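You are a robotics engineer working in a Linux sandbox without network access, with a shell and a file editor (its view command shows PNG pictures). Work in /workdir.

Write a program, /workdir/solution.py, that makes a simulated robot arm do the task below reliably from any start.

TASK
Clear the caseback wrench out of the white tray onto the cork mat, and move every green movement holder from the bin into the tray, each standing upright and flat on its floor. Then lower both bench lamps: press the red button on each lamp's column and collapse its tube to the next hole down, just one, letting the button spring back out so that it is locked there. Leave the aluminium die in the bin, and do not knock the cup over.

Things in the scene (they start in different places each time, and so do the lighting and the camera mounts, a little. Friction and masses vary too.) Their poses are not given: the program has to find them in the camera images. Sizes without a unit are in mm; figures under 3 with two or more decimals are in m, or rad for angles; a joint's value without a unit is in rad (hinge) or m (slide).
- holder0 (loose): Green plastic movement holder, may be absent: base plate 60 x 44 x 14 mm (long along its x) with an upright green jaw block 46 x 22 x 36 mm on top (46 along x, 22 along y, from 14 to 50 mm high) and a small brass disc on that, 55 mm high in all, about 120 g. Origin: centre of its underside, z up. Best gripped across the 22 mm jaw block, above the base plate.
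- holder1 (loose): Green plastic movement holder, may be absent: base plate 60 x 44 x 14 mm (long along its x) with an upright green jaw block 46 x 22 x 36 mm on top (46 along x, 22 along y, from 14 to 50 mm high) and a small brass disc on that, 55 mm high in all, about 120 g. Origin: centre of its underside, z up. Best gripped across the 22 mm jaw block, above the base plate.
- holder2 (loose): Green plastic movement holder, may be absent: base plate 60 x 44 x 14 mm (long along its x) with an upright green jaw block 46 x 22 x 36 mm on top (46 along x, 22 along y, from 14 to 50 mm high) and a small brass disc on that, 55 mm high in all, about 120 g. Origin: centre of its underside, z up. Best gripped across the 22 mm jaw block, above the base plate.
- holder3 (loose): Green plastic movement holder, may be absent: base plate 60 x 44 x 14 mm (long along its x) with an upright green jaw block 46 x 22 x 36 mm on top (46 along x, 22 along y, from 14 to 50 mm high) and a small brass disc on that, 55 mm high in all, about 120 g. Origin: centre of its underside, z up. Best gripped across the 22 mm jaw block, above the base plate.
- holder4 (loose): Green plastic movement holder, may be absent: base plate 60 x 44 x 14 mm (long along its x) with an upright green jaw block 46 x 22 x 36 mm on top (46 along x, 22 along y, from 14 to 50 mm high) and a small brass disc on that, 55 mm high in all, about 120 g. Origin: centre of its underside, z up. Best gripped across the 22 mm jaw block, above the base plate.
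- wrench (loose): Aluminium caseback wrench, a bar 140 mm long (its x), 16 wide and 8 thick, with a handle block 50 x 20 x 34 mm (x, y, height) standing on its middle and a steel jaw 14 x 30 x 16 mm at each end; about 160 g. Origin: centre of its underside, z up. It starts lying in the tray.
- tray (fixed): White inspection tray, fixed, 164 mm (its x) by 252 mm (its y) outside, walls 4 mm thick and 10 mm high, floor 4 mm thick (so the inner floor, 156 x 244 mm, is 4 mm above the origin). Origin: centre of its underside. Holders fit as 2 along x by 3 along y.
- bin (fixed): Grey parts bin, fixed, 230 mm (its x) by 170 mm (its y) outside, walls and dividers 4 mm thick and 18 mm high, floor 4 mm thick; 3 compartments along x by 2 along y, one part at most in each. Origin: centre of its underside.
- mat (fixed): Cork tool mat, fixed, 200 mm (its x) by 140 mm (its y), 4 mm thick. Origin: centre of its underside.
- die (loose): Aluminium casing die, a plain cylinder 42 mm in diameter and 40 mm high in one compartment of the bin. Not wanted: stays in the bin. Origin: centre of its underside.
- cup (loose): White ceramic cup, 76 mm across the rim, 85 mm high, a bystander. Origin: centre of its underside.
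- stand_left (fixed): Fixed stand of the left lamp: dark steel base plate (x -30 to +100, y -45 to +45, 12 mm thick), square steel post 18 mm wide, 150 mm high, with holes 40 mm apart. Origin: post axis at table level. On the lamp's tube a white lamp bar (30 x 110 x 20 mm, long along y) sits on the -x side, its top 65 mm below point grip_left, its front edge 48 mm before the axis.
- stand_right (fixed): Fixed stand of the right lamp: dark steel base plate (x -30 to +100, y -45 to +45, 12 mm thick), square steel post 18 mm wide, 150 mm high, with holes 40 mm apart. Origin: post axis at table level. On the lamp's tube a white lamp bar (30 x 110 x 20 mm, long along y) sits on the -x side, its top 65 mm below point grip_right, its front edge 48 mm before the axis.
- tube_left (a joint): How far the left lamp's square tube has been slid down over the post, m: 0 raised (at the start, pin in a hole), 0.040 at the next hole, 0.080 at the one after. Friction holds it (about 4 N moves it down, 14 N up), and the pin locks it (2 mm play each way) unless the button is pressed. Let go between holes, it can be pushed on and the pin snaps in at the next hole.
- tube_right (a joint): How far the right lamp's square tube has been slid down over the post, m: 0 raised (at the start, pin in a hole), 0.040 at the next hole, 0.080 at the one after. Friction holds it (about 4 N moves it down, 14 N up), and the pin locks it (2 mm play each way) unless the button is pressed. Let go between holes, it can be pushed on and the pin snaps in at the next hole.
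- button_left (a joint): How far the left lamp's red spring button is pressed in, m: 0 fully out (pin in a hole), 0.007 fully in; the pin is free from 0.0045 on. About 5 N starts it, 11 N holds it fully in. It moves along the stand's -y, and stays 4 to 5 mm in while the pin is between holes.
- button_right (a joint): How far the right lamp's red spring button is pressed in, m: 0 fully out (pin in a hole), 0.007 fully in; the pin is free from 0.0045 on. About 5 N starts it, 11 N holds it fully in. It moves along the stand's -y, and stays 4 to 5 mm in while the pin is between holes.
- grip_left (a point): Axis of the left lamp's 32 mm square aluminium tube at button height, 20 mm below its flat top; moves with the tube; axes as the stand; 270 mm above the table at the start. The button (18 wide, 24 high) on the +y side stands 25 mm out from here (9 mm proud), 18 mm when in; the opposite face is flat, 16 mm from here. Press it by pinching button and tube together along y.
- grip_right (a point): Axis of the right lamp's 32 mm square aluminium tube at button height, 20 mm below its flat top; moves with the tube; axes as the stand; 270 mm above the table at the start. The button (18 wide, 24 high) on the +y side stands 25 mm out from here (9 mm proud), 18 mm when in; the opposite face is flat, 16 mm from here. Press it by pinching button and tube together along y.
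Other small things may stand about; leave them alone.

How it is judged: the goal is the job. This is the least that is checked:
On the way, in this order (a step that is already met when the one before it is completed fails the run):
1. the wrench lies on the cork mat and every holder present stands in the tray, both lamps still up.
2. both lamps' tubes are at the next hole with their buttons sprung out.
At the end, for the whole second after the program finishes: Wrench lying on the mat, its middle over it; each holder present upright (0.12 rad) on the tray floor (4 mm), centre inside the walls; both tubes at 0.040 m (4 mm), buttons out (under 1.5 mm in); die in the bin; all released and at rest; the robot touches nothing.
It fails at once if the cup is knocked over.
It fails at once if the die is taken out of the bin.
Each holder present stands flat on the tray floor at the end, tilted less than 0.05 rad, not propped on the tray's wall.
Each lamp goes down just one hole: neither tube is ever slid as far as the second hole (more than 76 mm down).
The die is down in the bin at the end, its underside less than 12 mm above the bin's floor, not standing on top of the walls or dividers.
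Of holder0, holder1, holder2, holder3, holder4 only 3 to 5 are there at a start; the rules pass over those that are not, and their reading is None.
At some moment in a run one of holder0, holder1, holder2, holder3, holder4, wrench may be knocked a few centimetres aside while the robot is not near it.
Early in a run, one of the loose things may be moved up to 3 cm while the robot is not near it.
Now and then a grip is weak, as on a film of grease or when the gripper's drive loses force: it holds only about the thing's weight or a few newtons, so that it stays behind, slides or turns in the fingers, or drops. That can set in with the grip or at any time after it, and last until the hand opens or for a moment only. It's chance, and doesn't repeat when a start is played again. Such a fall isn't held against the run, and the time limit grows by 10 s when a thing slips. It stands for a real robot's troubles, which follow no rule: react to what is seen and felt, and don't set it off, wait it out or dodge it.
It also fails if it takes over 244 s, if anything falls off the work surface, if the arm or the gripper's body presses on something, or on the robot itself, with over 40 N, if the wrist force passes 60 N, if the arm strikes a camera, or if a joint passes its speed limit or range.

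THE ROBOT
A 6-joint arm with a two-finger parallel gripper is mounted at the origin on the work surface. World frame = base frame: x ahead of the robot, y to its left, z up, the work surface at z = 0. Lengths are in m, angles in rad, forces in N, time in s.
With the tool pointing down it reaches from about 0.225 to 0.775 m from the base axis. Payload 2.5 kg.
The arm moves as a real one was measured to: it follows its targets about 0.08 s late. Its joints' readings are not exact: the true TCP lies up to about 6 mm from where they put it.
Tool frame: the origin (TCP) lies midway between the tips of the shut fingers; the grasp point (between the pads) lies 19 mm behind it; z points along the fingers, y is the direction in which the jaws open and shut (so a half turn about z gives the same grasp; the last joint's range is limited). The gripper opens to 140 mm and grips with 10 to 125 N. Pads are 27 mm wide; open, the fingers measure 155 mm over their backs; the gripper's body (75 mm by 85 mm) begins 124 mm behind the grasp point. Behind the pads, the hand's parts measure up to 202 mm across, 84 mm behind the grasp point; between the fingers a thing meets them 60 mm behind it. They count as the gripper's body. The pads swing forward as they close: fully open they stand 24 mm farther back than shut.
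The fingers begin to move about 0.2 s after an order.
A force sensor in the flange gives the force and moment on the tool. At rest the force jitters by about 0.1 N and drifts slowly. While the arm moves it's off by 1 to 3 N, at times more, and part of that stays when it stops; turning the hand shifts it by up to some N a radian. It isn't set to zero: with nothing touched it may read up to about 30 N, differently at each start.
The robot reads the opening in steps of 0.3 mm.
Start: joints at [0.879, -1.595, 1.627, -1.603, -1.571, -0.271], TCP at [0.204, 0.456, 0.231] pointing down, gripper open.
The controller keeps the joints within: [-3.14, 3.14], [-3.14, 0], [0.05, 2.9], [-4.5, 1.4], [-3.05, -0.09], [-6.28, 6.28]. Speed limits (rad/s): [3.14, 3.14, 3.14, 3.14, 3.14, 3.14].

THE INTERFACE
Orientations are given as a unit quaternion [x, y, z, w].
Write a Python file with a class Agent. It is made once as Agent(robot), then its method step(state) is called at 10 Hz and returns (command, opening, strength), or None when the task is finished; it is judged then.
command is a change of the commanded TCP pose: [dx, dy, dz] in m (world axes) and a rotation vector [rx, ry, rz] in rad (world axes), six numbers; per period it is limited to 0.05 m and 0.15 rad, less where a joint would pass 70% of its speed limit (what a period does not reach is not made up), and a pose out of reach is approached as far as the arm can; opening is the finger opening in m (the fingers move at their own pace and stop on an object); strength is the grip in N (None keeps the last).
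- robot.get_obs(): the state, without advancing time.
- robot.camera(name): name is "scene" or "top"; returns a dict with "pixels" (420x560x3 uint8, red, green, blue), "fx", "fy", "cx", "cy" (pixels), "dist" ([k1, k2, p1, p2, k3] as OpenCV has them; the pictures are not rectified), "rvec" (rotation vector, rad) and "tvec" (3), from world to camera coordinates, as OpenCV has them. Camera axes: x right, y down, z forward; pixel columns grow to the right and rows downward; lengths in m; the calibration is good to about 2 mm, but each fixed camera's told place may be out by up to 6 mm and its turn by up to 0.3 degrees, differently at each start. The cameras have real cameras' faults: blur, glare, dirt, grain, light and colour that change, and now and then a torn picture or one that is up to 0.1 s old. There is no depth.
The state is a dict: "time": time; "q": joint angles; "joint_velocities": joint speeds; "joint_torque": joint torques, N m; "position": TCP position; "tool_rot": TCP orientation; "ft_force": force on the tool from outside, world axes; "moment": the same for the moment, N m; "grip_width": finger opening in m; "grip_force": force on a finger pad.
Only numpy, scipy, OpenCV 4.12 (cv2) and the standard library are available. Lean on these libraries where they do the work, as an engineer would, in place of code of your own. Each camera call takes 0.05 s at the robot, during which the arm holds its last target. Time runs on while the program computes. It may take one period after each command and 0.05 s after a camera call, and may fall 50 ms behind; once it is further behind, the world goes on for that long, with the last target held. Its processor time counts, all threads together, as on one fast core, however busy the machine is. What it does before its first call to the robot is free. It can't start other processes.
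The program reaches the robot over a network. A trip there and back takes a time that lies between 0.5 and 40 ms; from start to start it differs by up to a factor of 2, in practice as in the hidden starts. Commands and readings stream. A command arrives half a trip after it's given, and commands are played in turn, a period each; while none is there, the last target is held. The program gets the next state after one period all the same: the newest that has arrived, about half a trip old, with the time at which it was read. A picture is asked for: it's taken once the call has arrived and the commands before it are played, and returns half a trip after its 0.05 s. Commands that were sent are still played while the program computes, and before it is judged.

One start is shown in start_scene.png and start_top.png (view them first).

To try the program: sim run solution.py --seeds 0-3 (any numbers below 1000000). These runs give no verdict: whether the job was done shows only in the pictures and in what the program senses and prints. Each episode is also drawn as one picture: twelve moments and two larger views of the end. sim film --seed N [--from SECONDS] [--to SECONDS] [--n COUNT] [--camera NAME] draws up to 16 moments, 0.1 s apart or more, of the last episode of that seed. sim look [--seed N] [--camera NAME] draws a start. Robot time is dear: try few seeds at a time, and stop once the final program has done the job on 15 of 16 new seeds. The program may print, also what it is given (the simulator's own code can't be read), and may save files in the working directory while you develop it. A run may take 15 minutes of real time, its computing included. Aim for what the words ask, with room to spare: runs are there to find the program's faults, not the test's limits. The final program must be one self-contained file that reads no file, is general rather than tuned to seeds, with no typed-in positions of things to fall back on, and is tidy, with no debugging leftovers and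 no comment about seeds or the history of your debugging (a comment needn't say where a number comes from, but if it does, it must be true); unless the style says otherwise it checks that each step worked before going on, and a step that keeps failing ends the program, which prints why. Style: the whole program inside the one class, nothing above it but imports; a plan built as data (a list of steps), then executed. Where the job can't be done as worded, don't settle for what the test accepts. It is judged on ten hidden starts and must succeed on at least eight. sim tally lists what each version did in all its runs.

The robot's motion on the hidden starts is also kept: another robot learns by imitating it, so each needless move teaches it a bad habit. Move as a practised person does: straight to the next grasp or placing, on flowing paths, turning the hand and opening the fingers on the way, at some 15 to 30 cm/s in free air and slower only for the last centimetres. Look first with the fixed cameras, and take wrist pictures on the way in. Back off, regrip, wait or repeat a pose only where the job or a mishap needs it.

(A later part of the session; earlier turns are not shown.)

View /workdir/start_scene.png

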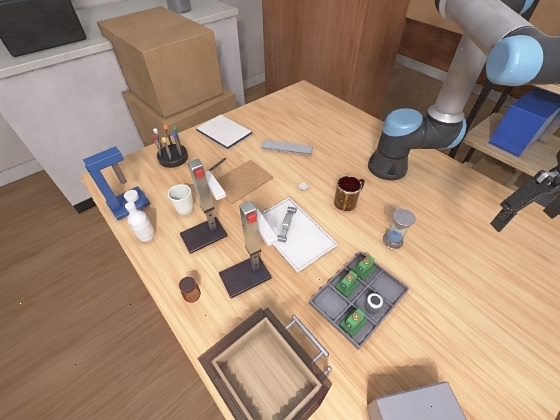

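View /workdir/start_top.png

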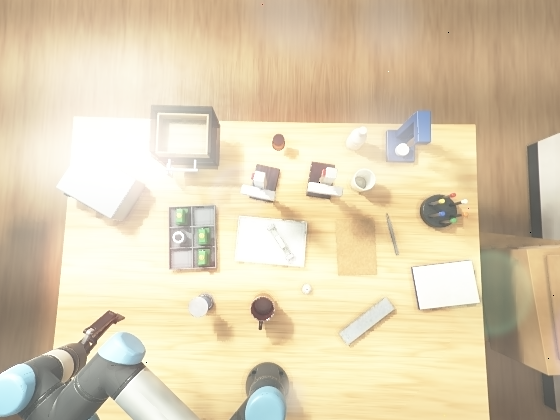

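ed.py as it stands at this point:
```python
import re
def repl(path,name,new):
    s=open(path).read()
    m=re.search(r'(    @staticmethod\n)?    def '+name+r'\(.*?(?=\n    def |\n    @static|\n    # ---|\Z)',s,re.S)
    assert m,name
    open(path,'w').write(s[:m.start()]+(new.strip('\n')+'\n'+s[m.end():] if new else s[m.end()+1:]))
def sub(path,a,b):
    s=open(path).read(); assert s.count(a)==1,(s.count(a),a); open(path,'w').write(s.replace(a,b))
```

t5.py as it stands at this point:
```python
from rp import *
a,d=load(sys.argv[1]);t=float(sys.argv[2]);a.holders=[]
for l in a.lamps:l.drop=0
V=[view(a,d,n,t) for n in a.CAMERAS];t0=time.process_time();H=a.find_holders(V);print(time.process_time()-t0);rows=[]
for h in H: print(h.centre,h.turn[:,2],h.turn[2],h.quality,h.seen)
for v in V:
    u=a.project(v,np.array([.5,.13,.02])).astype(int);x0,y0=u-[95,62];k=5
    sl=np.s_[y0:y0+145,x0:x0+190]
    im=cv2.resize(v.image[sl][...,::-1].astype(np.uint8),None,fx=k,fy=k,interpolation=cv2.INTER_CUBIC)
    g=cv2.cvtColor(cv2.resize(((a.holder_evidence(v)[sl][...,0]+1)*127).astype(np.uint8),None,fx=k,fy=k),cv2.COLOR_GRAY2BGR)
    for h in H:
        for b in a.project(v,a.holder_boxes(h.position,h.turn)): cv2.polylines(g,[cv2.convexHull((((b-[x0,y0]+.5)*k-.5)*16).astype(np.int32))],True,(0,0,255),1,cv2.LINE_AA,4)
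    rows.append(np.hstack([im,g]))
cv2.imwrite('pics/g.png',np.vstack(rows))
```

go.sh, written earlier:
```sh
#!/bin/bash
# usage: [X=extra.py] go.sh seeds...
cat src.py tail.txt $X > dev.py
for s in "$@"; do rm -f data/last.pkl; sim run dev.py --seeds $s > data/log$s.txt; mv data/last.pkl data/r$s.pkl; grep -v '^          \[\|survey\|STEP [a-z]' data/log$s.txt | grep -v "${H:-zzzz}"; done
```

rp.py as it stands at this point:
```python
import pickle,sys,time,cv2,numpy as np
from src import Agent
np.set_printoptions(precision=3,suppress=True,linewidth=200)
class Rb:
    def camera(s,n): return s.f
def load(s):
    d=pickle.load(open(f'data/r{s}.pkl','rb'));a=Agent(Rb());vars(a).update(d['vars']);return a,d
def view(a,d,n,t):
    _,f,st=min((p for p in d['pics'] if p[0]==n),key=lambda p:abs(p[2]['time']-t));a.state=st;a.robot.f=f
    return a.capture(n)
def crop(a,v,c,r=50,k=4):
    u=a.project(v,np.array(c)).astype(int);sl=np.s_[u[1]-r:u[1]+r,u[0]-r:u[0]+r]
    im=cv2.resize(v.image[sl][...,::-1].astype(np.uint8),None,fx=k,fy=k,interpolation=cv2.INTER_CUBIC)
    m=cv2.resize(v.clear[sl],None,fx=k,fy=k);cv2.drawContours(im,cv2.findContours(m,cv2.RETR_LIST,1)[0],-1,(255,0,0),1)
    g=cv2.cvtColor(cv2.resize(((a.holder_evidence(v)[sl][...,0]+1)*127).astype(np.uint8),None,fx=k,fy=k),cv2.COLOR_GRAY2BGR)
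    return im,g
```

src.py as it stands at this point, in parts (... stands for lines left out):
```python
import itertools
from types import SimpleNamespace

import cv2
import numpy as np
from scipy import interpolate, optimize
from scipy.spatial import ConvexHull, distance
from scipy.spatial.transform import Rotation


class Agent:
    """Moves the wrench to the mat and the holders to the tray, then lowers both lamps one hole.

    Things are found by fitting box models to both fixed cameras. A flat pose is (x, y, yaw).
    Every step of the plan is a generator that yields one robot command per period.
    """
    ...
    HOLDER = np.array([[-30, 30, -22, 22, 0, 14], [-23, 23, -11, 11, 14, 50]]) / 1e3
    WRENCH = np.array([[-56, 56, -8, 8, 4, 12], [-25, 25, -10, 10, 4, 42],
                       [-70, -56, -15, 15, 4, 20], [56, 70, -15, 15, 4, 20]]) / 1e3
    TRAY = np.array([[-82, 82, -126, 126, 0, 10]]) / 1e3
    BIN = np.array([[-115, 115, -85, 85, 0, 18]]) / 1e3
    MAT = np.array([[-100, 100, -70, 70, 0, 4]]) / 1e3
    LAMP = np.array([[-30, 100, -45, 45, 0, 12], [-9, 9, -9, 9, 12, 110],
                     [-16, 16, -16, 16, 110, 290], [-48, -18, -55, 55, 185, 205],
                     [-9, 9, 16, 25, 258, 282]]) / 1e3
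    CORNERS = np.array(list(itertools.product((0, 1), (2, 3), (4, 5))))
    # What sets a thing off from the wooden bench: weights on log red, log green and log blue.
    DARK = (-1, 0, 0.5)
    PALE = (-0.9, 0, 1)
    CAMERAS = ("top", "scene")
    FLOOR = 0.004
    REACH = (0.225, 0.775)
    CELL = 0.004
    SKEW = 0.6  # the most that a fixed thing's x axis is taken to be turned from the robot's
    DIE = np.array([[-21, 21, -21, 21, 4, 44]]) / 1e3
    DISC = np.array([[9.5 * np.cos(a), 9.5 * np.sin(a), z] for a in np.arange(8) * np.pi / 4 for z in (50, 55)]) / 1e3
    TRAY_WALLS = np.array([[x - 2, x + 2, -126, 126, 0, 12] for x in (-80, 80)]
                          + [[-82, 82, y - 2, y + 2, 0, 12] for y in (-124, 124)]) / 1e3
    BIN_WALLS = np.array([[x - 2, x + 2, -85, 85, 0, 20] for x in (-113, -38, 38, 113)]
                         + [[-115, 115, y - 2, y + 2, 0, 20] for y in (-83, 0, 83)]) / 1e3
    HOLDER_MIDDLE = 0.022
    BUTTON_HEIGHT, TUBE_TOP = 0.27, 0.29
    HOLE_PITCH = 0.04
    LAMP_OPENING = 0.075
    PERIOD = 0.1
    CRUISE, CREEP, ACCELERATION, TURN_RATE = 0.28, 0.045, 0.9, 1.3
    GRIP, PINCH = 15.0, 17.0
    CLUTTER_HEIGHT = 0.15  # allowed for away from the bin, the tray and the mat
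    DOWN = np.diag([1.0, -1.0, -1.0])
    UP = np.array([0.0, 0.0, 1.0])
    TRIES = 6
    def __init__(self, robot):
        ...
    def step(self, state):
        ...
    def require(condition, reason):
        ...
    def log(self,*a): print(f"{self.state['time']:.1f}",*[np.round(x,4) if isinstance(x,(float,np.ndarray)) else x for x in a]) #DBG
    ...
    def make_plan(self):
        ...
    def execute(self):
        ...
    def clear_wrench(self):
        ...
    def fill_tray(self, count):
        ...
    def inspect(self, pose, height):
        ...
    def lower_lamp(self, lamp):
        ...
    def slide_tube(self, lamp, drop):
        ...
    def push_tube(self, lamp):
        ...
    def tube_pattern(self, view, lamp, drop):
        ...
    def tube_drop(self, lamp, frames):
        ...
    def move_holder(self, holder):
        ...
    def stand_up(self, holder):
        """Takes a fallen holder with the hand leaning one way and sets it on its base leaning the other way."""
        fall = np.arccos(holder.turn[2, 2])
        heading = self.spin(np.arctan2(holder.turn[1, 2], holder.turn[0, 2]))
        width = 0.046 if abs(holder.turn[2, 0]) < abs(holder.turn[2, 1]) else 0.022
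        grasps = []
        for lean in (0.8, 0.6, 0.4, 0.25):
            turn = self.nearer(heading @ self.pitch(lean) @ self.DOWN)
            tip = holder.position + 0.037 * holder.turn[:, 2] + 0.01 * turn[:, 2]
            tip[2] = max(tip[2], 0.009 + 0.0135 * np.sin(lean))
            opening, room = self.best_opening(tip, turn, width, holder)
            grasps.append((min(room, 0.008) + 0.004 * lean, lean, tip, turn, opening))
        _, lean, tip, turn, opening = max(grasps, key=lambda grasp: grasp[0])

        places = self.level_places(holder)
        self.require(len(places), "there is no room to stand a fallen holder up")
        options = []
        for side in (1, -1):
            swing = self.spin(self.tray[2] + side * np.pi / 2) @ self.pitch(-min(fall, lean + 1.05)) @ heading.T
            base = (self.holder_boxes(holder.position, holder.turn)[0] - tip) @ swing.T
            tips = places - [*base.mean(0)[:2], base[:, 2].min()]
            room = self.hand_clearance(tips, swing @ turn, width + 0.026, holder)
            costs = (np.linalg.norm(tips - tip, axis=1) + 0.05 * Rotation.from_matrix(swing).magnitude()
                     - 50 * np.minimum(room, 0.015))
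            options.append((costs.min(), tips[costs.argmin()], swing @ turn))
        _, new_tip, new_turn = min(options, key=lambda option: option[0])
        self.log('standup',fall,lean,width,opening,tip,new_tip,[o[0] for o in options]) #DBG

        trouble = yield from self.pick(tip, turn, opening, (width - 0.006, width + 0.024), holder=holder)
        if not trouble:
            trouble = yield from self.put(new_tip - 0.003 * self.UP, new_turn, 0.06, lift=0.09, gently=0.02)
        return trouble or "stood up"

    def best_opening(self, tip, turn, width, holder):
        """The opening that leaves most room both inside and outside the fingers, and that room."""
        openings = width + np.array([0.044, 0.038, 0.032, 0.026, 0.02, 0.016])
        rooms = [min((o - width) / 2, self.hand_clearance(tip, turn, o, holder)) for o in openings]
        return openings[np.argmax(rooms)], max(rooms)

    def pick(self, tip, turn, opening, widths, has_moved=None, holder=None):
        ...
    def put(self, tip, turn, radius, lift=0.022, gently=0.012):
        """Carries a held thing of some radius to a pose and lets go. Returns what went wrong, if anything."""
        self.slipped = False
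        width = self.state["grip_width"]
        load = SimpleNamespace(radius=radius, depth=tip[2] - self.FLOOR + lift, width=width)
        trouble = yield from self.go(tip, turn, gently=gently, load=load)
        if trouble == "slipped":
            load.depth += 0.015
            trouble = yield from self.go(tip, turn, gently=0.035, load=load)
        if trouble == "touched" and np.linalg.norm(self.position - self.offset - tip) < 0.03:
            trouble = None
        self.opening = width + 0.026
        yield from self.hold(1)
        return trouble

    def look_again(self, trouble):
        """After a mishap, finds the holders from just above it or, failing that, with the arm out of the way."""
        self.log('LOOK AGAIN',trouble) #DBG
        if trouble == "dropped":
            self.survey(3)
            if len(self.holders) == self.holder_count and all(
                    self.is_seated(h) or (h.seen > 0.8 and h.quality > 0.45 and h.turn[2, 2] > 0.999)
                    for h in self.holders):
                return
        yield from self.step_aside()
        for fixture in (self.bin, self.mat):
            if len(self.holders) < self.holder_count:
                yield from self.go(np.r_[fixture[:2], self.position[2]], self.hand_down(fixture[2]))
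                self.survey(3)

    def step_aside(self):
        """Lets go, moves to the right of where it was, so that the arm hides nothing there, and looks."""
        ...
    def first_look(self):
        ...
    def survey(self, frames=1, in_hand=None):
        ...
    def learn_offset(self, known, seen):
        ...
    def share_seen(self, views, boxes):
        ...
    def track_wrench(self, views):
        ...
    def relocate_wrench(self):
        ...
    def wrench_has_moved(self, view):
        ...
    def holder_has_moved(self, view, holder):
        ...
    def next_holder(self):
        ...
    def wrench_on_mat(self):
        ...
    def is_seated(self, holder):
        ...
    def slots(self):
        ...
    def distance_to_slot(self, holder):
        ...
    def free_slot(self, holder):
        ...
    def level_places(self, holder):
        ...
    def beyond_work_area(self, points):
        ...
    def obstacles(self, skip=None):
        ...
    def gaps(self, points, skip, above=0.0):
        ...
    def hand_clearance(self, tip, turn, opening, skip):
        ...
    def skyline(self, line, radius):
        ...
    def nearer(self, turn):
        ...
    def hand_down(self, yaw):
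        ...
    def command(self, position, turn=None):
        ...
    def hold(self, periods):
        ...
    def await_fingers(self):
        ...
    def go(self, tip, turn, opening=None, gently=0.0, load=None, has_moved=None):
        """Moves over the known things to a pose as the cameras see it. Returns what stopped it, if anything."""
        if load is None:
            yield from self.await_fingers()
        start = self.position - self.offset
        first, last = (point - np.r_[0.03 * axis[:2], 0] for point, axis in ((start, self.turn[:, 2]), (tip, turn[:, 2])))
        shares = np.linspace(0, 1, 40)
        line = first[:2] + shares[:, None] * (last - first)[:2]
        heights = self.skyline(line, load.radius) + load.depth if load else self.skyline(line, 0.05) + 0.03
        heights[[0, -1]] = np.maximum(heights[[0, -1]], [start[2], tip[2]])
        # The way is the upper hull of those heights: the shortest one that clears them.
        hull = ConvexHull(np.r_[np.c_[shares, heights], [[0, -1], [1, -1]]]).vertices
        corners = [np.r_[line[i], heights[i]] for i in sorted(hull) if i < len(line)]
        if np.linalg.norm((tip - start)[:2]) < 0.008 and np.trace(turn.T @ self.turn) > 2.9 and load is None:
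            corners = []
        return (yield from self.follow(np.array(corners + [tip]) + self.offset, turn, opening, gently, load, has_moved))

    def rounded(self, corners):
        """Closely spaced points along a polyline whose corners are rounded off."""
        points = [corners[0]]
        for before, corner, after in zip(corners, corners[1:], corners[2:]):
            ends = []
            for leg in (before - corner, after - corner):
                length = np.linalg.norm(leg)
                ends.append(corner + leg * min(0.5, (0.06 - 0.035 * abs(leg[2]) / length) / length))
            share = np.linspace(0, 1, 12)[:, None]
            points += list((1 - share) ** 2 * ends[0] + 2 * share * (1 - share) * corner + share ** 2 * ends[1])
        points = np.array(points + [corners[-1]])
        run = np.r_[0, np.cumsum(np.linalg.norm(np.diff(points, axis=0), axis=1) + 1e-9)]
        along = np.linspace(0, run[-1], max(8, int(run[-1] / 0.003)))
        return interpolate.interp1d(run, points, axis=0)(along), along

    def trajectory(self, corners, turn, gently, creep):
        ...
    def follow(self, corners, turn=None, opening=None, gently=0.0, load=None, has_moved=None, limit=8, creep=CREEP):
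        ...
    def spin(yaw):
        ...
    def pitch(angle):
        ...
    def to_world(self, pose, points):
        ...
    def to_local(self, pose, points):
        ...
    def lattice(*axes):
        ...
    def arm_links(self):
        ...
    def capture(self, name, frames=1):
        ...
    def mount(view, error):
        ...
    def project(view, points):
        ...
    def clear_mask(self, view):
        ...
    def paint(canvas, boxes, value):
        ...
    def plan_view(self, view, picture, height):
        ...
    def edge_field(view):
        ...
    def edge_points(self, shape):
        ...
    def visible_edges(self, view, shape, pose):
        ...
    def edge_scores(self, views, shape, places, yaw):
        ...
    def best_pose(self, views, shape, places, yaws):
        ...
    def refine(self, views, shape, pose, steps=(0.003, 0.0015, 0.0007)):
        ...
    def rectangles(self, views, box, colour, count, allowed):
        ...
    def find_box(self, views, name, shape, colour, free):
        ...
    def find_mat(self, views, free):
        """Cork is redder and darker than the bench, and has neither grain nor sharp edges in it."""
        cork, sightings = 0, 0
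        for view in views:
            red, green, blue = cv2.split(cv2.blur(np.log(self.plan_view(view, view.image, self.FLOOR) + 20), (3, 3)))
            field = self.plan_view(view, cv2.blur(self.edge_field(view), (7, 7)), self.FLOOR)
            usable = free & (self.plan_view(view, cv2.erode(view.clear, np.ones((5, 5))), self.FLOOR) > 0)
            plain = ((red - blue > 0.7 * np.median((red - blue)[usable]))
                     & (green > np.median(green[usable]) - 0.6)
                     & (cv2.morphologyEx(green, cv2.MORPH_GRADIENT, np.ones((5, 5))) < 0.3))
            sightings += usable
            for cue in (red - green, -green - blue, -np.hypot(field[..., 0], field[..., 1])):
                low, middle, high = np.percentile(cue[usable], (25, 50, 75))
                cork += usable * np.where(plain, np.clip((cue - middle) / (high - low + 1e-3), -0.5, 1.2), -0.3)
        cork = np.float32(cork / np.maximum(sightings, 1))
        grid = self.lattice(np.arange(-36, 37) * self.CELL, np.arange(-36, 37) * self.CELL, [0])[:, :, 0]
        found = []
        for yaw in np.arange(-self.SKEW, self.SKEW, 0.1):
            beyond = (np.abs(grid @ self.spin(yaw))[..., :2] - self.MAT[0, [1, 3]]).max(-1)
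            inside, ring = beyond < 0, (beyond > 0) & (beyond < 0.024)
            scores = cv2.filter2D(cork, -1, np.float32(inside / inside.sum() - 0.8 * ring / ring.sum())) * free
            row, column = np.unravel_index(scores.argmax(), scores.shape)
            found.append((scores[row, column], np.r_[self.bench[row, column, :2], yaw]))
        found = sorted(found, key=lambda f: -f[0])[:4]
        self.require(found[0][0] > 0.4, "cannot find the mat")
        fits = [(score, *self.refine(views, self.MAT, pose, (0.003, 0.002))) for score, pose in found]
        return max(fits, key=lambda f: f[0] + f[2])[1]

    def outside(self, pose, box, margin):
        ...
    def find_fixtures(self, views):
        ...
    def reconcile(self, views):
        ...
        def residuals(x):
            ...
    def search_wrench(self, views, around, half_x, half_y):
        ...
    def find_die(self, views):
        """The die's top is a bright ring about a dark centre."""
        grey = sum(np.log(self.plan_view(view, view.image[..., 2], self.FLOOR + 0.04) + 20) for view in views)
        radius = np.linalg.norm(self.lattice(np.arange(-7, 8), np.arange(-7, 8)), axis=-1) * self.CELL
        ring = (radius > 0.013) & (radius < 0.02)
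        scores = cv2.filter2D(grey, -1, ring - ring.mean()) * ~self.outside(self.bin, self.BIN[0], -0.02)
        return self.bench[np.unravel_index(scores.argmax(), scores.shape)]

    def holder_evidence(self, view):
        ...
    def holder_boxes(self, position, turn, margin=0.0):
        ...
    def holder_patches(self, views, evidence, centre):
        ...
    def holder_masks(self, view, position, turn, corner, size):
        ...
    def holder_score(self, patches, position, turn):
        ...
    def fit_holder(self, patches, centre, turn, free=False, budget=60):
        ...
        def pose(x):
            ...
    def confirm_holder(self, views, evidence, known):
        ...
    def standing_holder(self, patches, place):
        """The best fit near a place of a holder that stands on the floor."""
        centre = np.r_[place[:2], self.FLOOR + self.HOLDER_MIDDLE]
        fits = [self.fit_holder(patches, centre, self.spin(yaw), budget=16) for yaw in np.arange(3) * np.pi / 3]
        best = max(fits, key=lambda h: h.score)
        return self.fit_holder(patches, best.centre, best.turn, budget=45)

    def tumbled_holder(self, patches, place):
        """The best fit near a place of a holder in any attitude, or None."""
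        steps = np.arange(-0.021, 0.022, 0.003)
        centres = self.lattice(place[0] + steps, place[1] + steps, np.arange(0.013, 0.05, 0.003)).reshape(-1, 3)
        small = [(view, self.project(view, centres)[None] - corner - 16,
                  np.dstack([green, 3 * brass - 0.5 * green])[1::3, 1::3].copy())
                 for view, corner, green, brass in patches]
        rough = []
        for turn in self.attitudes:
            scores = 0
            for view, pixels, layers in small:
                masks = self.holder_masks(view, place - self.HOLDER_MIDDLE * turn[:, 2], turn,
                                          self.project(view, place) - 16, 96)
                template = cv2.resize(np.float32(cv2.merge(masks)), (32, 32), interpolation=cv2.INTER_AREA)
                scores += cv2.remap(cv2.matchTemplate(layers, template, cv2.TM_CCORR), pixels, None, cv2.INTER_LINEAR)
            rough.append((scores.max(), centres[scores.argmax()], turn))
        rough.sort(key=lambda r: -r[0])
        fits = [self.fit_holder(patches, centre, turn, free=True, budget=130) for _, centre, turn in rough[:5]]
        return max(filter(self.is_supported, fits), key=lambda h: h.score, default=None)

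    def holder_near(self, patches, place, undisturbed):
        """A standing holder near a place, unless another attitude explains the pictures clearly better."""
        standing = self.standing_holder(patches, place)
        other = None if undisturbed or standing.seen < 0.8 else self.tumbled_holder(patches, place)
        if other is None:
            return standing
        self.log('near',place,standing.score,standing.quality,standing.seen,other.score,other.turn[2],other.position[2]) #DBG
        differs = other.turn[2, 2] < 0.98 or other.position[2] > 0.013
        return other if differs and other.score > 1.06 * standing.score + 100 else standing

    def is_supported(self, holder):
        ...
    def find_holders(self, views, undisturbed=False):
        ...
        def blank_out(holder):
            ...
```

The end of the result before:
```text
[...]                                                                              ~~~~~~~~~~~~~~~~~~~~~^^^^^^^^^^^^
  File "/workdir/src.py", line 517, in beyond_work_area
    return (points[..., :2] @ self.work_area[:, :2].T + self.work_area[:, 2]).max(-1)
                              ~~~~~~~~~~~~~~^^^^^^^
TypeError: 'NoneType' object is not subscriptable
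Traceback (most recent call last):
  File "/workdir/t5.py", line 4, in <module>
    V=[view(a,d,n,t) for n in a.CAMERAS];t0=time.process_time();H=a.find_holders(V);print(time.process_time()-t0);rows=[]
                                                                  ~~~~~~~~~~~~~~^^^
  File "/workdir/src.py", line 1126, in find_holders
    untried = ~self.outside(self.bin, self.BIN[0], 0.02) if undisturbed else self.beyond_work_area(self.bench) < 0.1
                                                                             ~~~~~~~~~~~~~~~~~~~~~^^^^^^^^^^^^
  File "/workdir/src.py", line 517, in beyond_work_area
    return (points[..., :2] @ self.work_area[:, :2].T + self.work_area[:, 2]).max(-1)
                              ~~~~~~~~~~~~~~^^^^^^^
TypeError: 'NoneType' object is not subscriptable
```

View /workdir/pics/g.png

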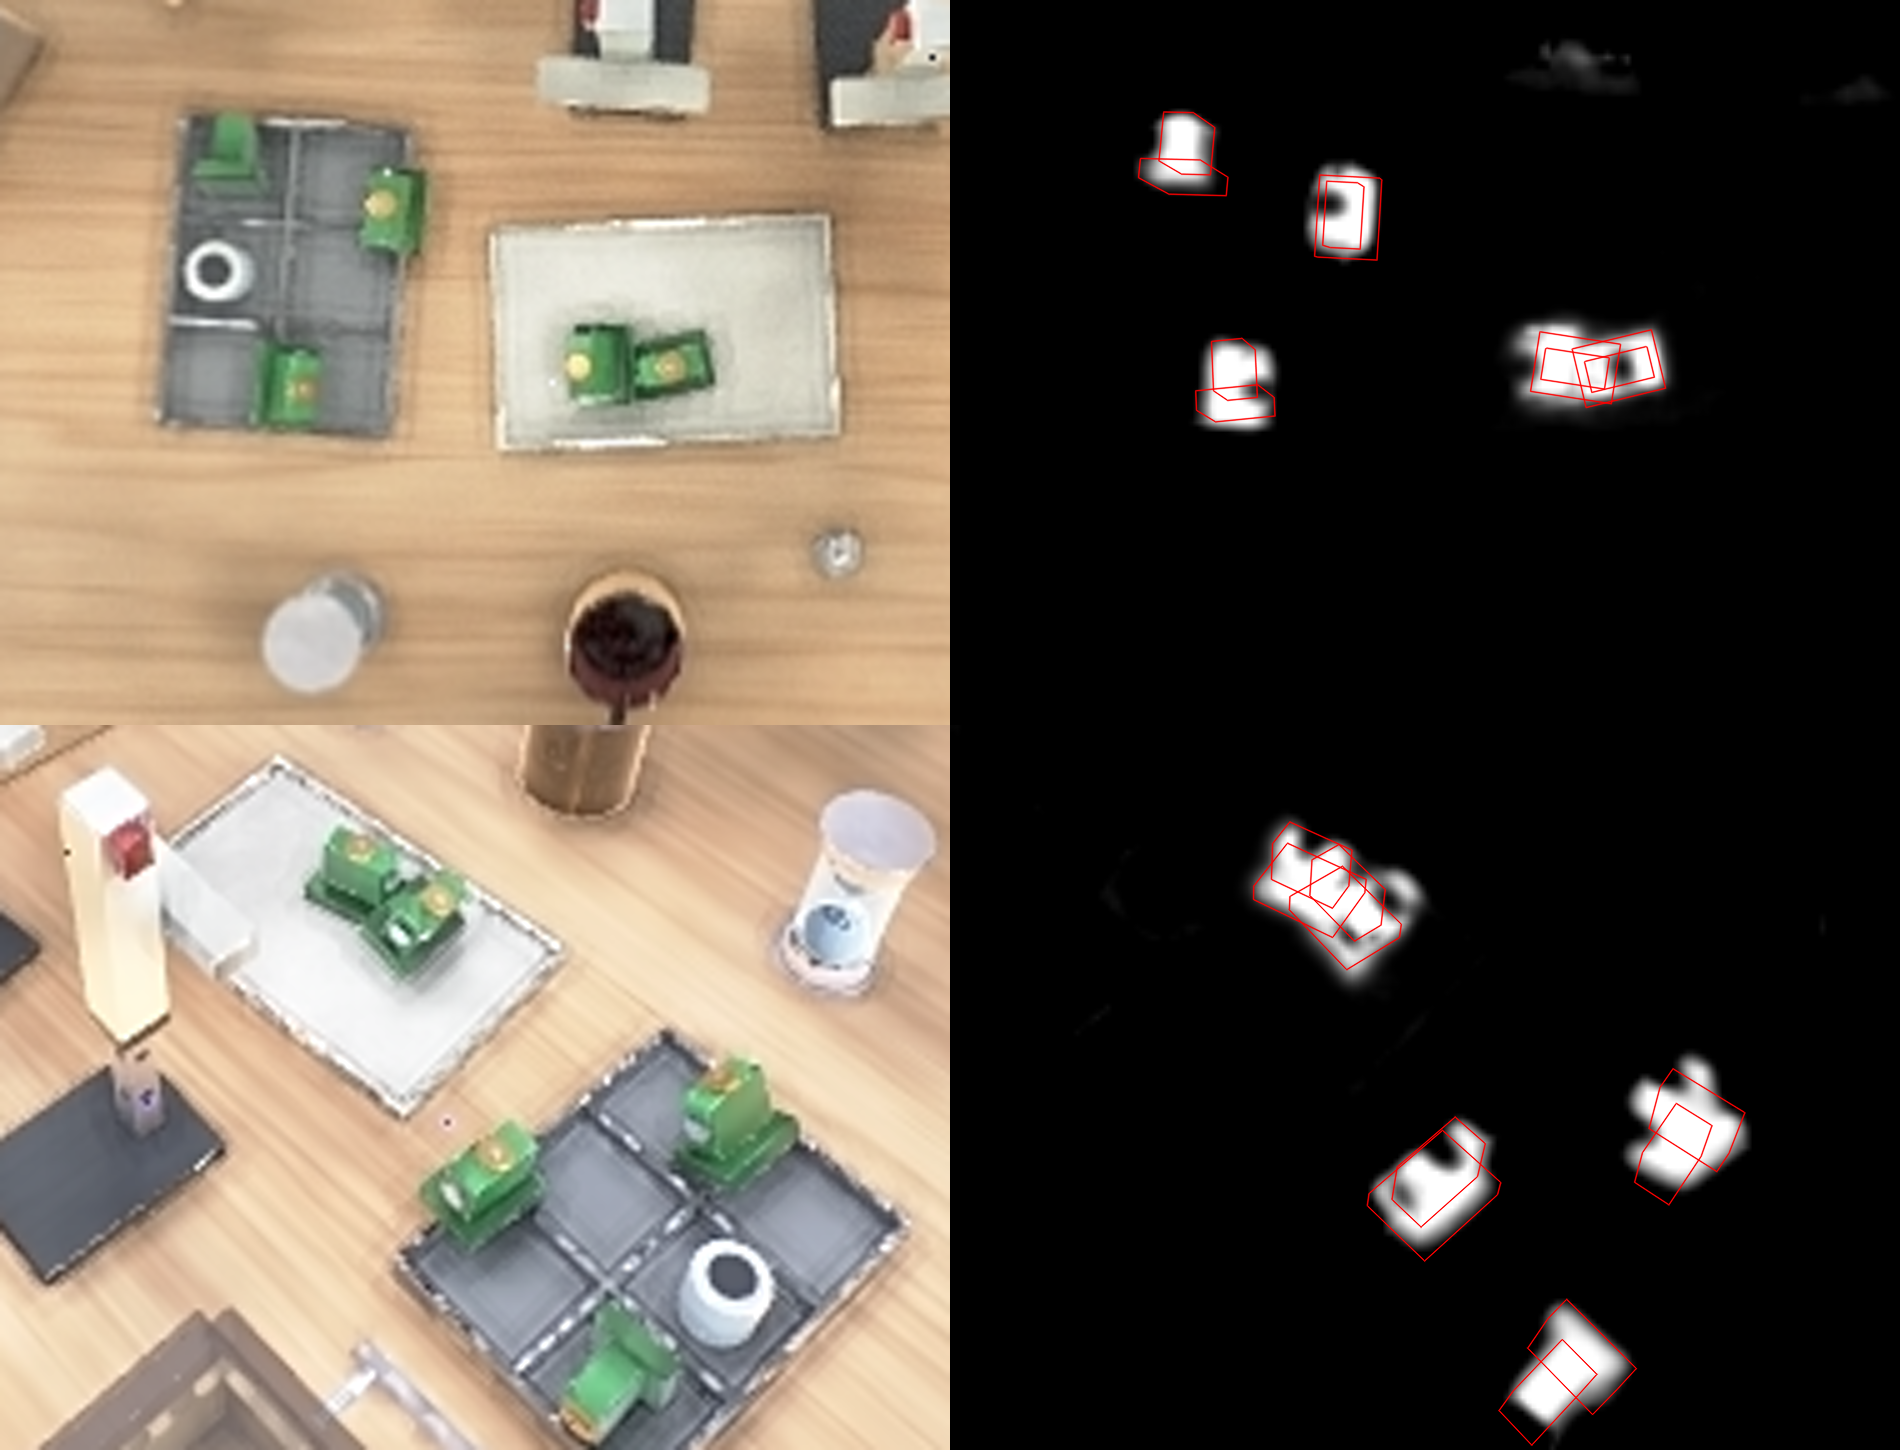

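```bash
cd /workdir; python3 - <<'E'
from ed import *
sub('rp.py',";return a,d","""
    from scipy.spatial import ConvexHull
    a.work_area=ConvexHull(np.concatenate([a.to_world(p,s[0,a.CORNERS])[:,:2] for p,s in((a.bin,a.BIN),(a.tray,a.TRAY),(a.mat,a.MAT))])).equations
    return a,d""")
E
python3 t5.py 0 46 | cut -c1-150;  python3 t5.py 5 49;python3 t5.py 11 35; python3 t5.py mess 99; wc src.py
```

View /workdir/pics/g.png

```text
46.0 near [0.464 0.032 0.022] 2968.8685 0.526 2.0 3063.2328 [0.018 0.065 0.998] 0.0075
46.0 near [ 0.488 -0.044  0.022] 2353.5962 0.411 2.0 2531.7989 [-0.095 -0.064  0.993] 0.0114
46.0 near [ 0.484 -0.116  0.022] 2148.716 0.4197 1.9996 2239.4743 [0.048 0.007 0.999] 0.0099
46.0 near [0.552 0.024 0.022] 3271.6419 0.4985 2.0 3391.4231 [-0.006  0.031  1.   ] 0.0096
8.533661832
[0.46  0.035 0.026] [0. 0. 1.] [0. 0. 1.] 0.5259657194307801 2.0
[ 0.499 -0.045  0.026] [0. 0. 1.] [0. 0. 1.] 0.4109704403476861 2.0
[ 0.49  -0.115  0.026] [0. 0. 1.] [0. 0. 1.] 0.4197165600532385 1.999581939799331
[0.543 0.023 0.026] [0. 0. 1.] [0. 0. 1.] 0.498509059799295 2.0
49.4 near [ 0.496 -0.076  0.022] 3260.0797 0.6848 2.0 3292.2348 [-0.     0.072  0.997] 0.0047
49.4 near [0.476 0.064 0.022] 3323.7461 0.639 2.0 3383.1258 [0.011 0.018 1.   ] 0.0083
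49.4 near [ 0.476 -0.008  0.022] 3429.4008 0.7215 2.0 3471.7951 [0.03  0.032 0.999] 0.0082
49.4 near [0.544 0.064 0.022] 3029.0797 0.5693 1.879 3174.9481 [0.07  0.007 0.998] 0.0126
49.4 near [ 0.532 -0.008  0.022] 2935.6462 0.653 1.5999 3025.8446 [ 0.026 -0.004  1.   ] 0.0095
10.322308244
[ 0.501 -0.079  0.026] [0. 0. 1.] [0. 0. 1.] 0.684800730798553 2.0
[0.472 0.062 0.026] [0. 0. 1.] [0. 0. 1.] 0.6389856584821428 2.0
[ 0.47  -0.008  0.026] [0. 0. 1.] [0. 0. 1.] 0.7214862349003645 2.0
[0.544 0.058 0.026] [0. 0. 1.] [0. 0. 1.] 0.5692960991392126 1.878996218631832
[ 0.542 -0.013  0.026] [0. 0. 1.] [0. 0. 1.] 0.653013753803391 1.599927060539752
35.5 near [ 0.468 -0.1    0.022] 2996.7282 0.7019 2.0 3009.7113 [-0.016 -0.015  1.   ] 0.0052
35.5 near [ 0.512 -0.016  0.022] 3345.0431 0.7217 1.9955 3362.4466 [ 0.02  -0.032  0.999] 0.0071
35.5 near [0.488 0.048 0.022] 3209.2945 0.6769 2.0 3226.0136 [0.02  0.054 0.998] 0.0062
6.087885718
[ 0.471 -0.103  0.026] [0. 0. 1.] [0. 0. 1.] 0.7019012149017636 2.0
[ 0.518 -0.021  0.026] [0. 0. 1.] [0. 0. 1.] 0.7217011174935111 1.9954819277108435
[0.488 0.044 0.026] [0. 0. 1.] [0. 0. 1.] 0.6768968635745336 2.0
38.3 near [0.464 0.016 0.022] 3218.6115 0.7676 2.0 4248.0377 [-0.329  0.006  0.944] 0.008
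38.3 near [0.436 0.272 0.022] 2202.7356 0.4704 2.0 3867.6837 [0.081 0.475 0.876] 0.0108
38.3 near [0.58  0.192 0.022] 2936.3282 0.4313 2.0 3542.7155 [0.04  0.065 0.997] 0.0188
38.3 near [0.612 0.316 0.022] -66.9769 -0.0373 2.0 2316.3352 [-0.977 -0.088 -0.196] 0.0417
38.3 near [0.476 0.044 0.022] 747.1818 0.2759 1.2532 1712.1731 [0.01  0.448 0.894] 0.0129
10.702512141
[0.466 0.001 0.029] [-0.009 -0.329  0.944] [-0.329  0.006  0.944] 0.8031781881663705 2.0
[0.444 0.264 0.03 ] [-0.069 -0.477  0.876] [0.081 0.475 0.876] 0.5870454702405697 2.0
[0.576 0.198 0.041] [0.044 0.063 0.997] [0.04  0.065 0.997] 0.5013590841492787 2.0
[0.612 0.312 0.037] [ 0.981 -0.004 -0.196] [-0.977 -0.088 -0.196] 0.43125543603756156 2.0
[0.466 0.046 0.033] [-0.032  0.447  0.894] [0.01  0.448 0.894] 0.3856748471467391 1.3062489178768628
 1140  7158 65009 src.py
```

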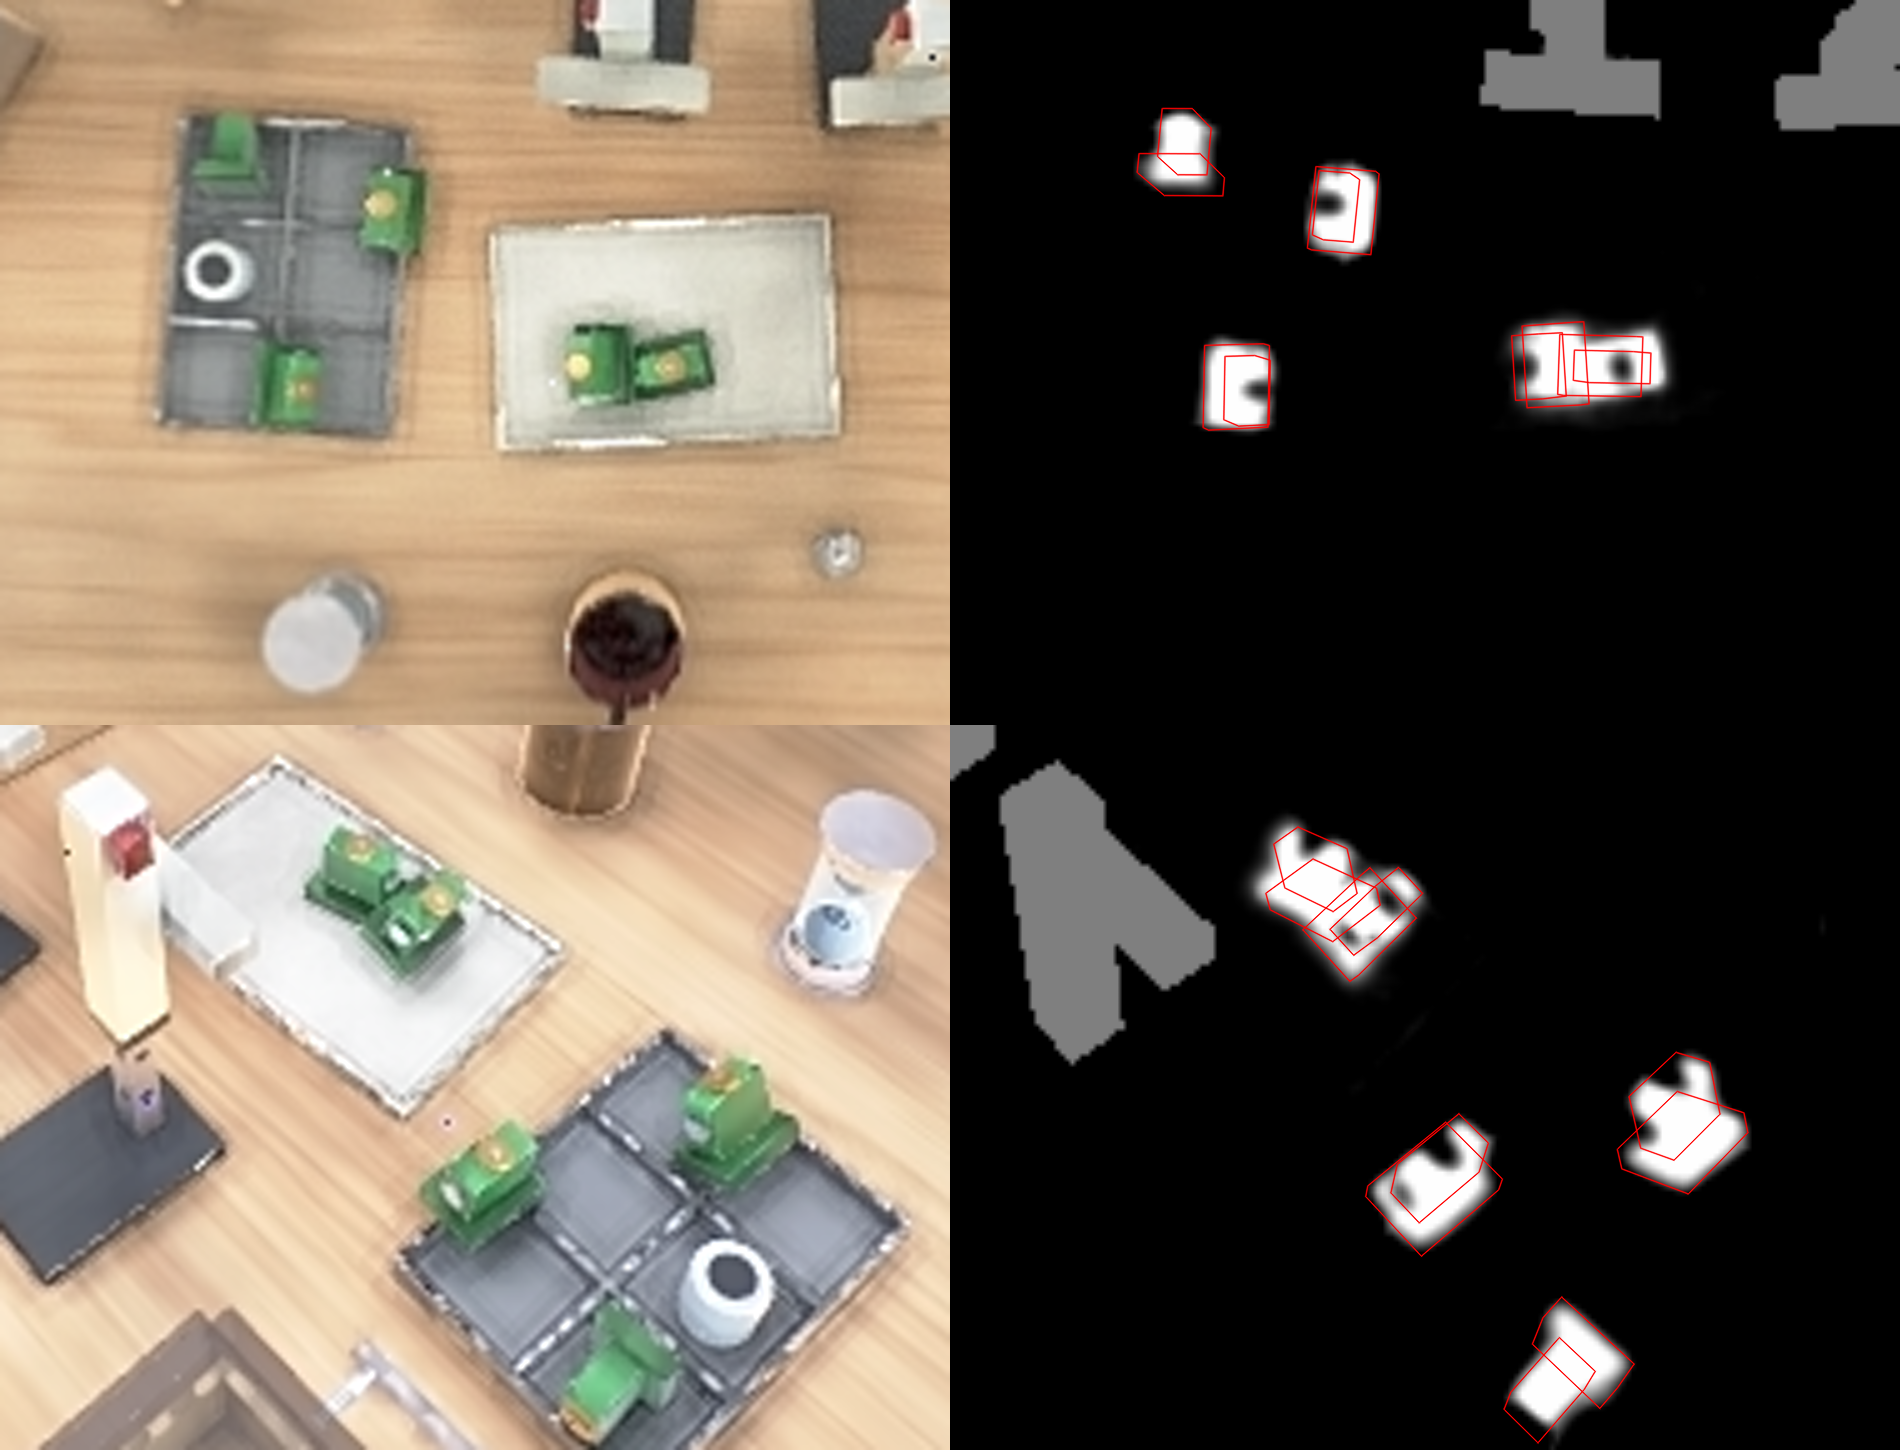

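```bash
cd /workdir; cat > e9.py <<'E'
from ed import *
P='src.py'
repl(P,'tumbled_holder','''
    def tumbled_holder(self, patches, place):
        """The best fit near a place of a holder in any attitude, or None."""
        steps = np.arange(-0.021, 0.022, 0.003)
        centres = self.lattice(place[0] + steps, place[1] + steps, np.arange(0.013, 0.05, 0.003)).reshape(-1, 3)
        scores = np.zeros((len(self.attitudes), len(centres)), np.float32)
        for view, corner, green, brass in patches:
            layers = np.dstack([green, 3 * brass - 0.5 * green])[1::3, 1::3]
            windows = np.lib.stride_tricks.sliding_window_view(layers, (32, 32, 2)).reshape(17, 17, -1)
            pixels, origin = self.project(view, centres)[None] - corner - 16, self.project(view, place) - 16
            for row, turn in zip(scores, self.attitudes):
                masks = self.holder_masks(view, place - self.HOLDER_MIDDLE * turn[:, 2], turn, origin, 96)
                template = np.float32(cv2.merge(masks)[1::3, 1::3]).ravel()
                row += cv2.remap(np.einsum("ijk,k", windows, template), pixels, None, cv2.INTER_LINEAR)[0]
        fits = [self.fit_holder(patches, centres[scores[i].argmax()], self.attitudes[i], free=True, budget=110)
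                for i in scores.max(1).argsort()[-4:]]
        return max(filter(self.is_supported, fits), key=lambda h: h.score, default=None)
''')
sub(P,'other.position[2] > 0.013\n','other.position[2] > 0.014\n')
sub(P,'scores = cv2.filter2D(cork, -1, np.float32(inside / inside.sum() - 0.8 * ring / ring.sum())) * free',
 'kernel = np.float32(inside / inside.sum() - 0.8 * ring / ring.sum())\n            scores = signal.fftconvolve(cork, kernel, "same") * free')
sub(P,'scores = cv2.filter2D(grey, -1, ring - ring.mean())','scores = signal.fftconvolve(grey, ring - ring.mean(), "same")')
sub(P,'interpolate, optimize','interpolate, optimize, signal')
repl(P,'hand_clearance','''
    def hand_clearance(self, tips, turn, opening, skip):
        """For each fingertip position, the room about the hand and the wrist, which are taken as balls."""
        half = opening / 2
        balls = [(x, side * (half + 0.005), -z, 0.005) for side in (1, -1) for x in (-0.009, 0.009)
                 for z in (0.007, 0.025, 0.045)]
        balls += [(0, side * (half + out), -z, 0.018) for side in (1, -1) for out, z in ((0.012, 0.075), (0.035, 0.11))]
        balls = np.array(balls + [(0, 0, -z, 0.047) for z in (0.17, 0.21, 0.25, 0.3, 0.35, 0.38)])
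        tips = np.reshape(tips, (-1, 1, 3))
        wrist = tips - 0.344 * turn[:, 2]
        reach = np.linalg.norm(wrist[..., :2], axis=-1)
        pan = np.arctan2(wrist[..., 1], wrist[..., 0]) - np.arcsin(0.133 / np.maximum(reach, 0.133))
        side = np.stack([-np.sin(pan), np.cos(pan), 0 * pan], -1)
        ahead = np.cross(turn[:, 2], side)
        joints = wrist - 0.1 * ahead / np.linalg.norm(ahead, axis=-1, keepdims=True) - side * np.c_[[0, 0.05, 0.1, 0.15]]
        centres = np.concatenate([balls[:, :3] @ turn.T + tips, joints], 1)
        radii = np.r_[balls[:, 3], [0.065] * 4]
        gaps = self.gaps(centres, skip, centres[..., 2].min() - 0.01)
        clutter = np.maximum(0.09 - self.beyond_work_area(centres), centres[..., 2] - self.CLUTTER_HEIGHT + 0.03)
        return np.minimum((np.minimum(gaps, clutter) - radii).min(1), reach[:, 0] - self.LEAST_WRIST_REACH)
''')
sub(P,'self.hand_clearance(tip, turn, o, holder))','self.hand_clearance(tip, turn, o, holder)[0])')
sub(P,'    CELL = 0.004\n','    LEAST_WRIST_REACH = 0.3\n    CELL = 0.004\n')
sub(P,'(0.8, 0.6, 0.4, 0.25)','(0.75, 0.55, 0.35, 0.2, 0.1)')
sub(P,'grasps.append((min(room, 0.008) + 0.004 * lean','grasps.append((min(room, 0.016) + 0.008 * lean')
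sub(P,'''        start = self.position - self.offset
        first, last = (point - np.r_[0.03 * axis[:2], 0] for point, axis in ((start, self.turn[:, 2]), (tip, turn[:, 2])))
        shares = np.linspace(0, 1, 40)
        line = first[:2] + shares[:, None] * (last - first)[:2]
''','''        trouble = None
        if self.turn[2, 2] > -0.985:
            trouble = yield from self.follow([self.position + 0.11 * self.UP], self.plumb(self.turn), load=load)
        if turn[2, 2] <= -0.985:
            return trouble or (yield from self.follow(self.way_to(tip, turn, load), turn, opening, gently, load, has_moved))
        plumb = self.plumb(turn)
        trouble = trouble or (yield from self.follow(self.way_to(tip + 0.11 * self.UP, plumb, load), plumb, opening, load=load))
        entry = tip + 0.035 * (self.UP if load else -turn[:, 2])
        return trouble or (yield from self.follow([entry + self.offset, tip + self.offset], turn, opening, gently, load))

    def plumb(self, turn):
        """The nearest tool rotation that points straight down."""
        return Rotation.align_vectors(-self.UP, turn[:, 2])[0].as_matrix() @ turn

    def way_to(self, tip, turn, load):
        """Corners of the shortest way that clears the known things: the upper hull of their skyline."""
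        start = self.position - self.offset
        if np.linalg.norm((tip - start)[:2]) < 0.008 and np.trace(turn.T @ self.turn) > 2.9:
            return [tip + self.offset]
        shares = np.linspace(0, 1, 40)
        line = start[:2] + shares[:, None] * (tip - start)[:2]
''')
s=open(P).read(); i=s.index('        # The way is the upper'); j=s.index('    def rounded')
open(P,'w').write(s[:i]+'''        hull = ConvexHull(np.r_[np.c_[shares, heights], [[0, -1], [1, -1]]]).vertices
        return np.array([np.r_[line[i], heights[i]] for i in sorted(hull) if i < len(line)] + [tip]) + self.offset

'''+s[j:])
sub(P,'''"""Moves over the known things to a pose as the cameras see it. Returns what stopped it, if anything."""''',
'''"""Moves to a pose as the cameras see it. Returns what stopped it, if anything.

        The hand travels pointing down; it leans only just above either end.
        """''')
sub(P,'new_turn, 0.06, lift=0.09, gently=0.02)','new_turn, 0.06, lift=0.04, gently=0.02)')
sub(P,"h.quality > 0.45 and h.turn","h.quality > 0.55 and h.turn")
E
python3 e9.py; python3 t5.py mess 99 | tail -6
(cat x1.py; echo "DROPS={0:('bin',(0,-.098,.075),(.35,0,0)),1:('tray',(0,.06,.075),(1.3,0,0)),2:('bin',(.03,0.008,.06),(0,0,0)),3:('bin',(-.075,-.018,.075),(.4,0,0))}") > xa.py;  H='wrench\|glance' X=xa.py ./go.sh 4 6
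```

```text
2.0563078409999997
[0.466 0.001 0.029] [-0.009 -0.329  0.944] [-0.329  0.006  0.944] 0.8031781881663705 2.0
[0.444 0.264 0.03 ] [-0.069 -0.477  0.876] [0.081 0.475 0.876] 0.5870454702405697 2.0
[0.576 0.198 0.04 ] [0.048 0.064 0.997] [-0.043 -0.068  0.997] 0.5003294882956084 2.0
[0.612 0.312 0.033] [ 0.994 -0.    -0.107] [-0.989 -0.098 -0.107] 0.4254726103840509 2.0
[0.466 0.045 0.032] [-0.039  0.46   0.887] [0.003 0.462 0.887] 0.3905177638748239 1.2903207648049118
seed 4: ran (36.36 s, 1.88 s of it while the program computed)
  peaks (forces smoothed over 0.04 s; joint_speed as a share of its limit): {'wrist_N': 35.24, 'joint_speed': 0.51}
  printed:
    4.8 grip 0.0195 15.9934 0.07
    10.9 grip 0.0214 16.3328 0.066
    13.1 LOOK AGAIN dropped
    13.1 near [0.484 0.132 0.022] 1795.2103 0.58 1.0326 2073.984 [-0.2805  0.1301  0.951 ] 0.0209
    13.1 ASIDE
    18.2 grip 0.0153 13.4197 0.066
    18.2 LOOK AGAIN missed
    18.2 ASIDE
    23.1 touched [-2.5696 -3.0311 31.3308] 0.0099
    23.2 LOOK AGAIN touched
    23.2 ASIDE
    23.3 touched [  1.0243   3.1879 -26.1494] 0.2379
    24.0 touched [-0.1958 -0.1635 14.7638] 0.0126
    24.1 LOOK AGAIN touched
    24.1 ASIDE
    28.3 touched [-0.4655 -3.0184 23.3073] 0.0104
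    28.4 LOOK AGAIN touched
    28.4 ASIDE
    32.7 touched [-0.6398 -1.7224 23.2308] 0.0104
    32.8 LOOK AGAIN touched
    32.8 ASIDE
    Stopped: a holder could not be found or stood in the tray
seed 4 drawn, picture: /workdir/pics/film_35_4.png
1 run
seed 6: ran (28.44 s, 1.72 s of it while the program computed)
  peaks (forces smoothed over 0.04 s; joint_speed as a share of its limit): {'wrist_N': 39.53, 'joint_speed': 0.52}
  printed:
    5.0 grip 0.0192 16.7731 0.07
    11.1 grip 0.0214 17.3549 0.066
    13.4 LOOK AGAIN dropped
    13.4 near [0.528 0.152 0.022] 1816.7623 0.5689 1.0 1961.3782 [-0.5147  0.1408  0.8457] 0.0273
    15.8 touched [-0.6603  0.647  34.1542] 0.01
    15.9 LOOK AGAIN touched
    15.9 ASIDE
    16.0 touched [ -0.8296  -1.1389 -30.8212] 0.2442
    16.7 touched [ 1.1274  0.924  15.1528] 0.0133
    16.8 LOOK AGAIN touched
    16.8 ASIDE
    18.5 near [0.616 0.264 0.022] 4818.7398 0.7112 2.0 4871.0762 [-0.0477 -0.0019  0.9989] 0.0055
    21.2 touched [ 1.6952  1.4501 30.5266] 0.0101
    21.3 LOOK AGAIN touched
    21.3 ASIDE
    21.4 touched [ -2.4028  -1.7369 -27.5931] 0.2454
    22.1 touched [ 0.5164  1.2722 12.7695] 0.0133
    22.2 LOOK AGAIN touched
    22.2 ASIDE
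    26.3 touched [ 1.8449  1.5555 31.0315] 0.01
    26.4 LOOK AGAIN touched
    26.4 ASIDE
    26.5 touched [ -3.1297  -2.2435 -26.8952] 0.2453
    Stopped: a holder could not be found or stood in the tray
seed 6 drawn, picture: /workdir/pics/film_36_6.png
1 run
```

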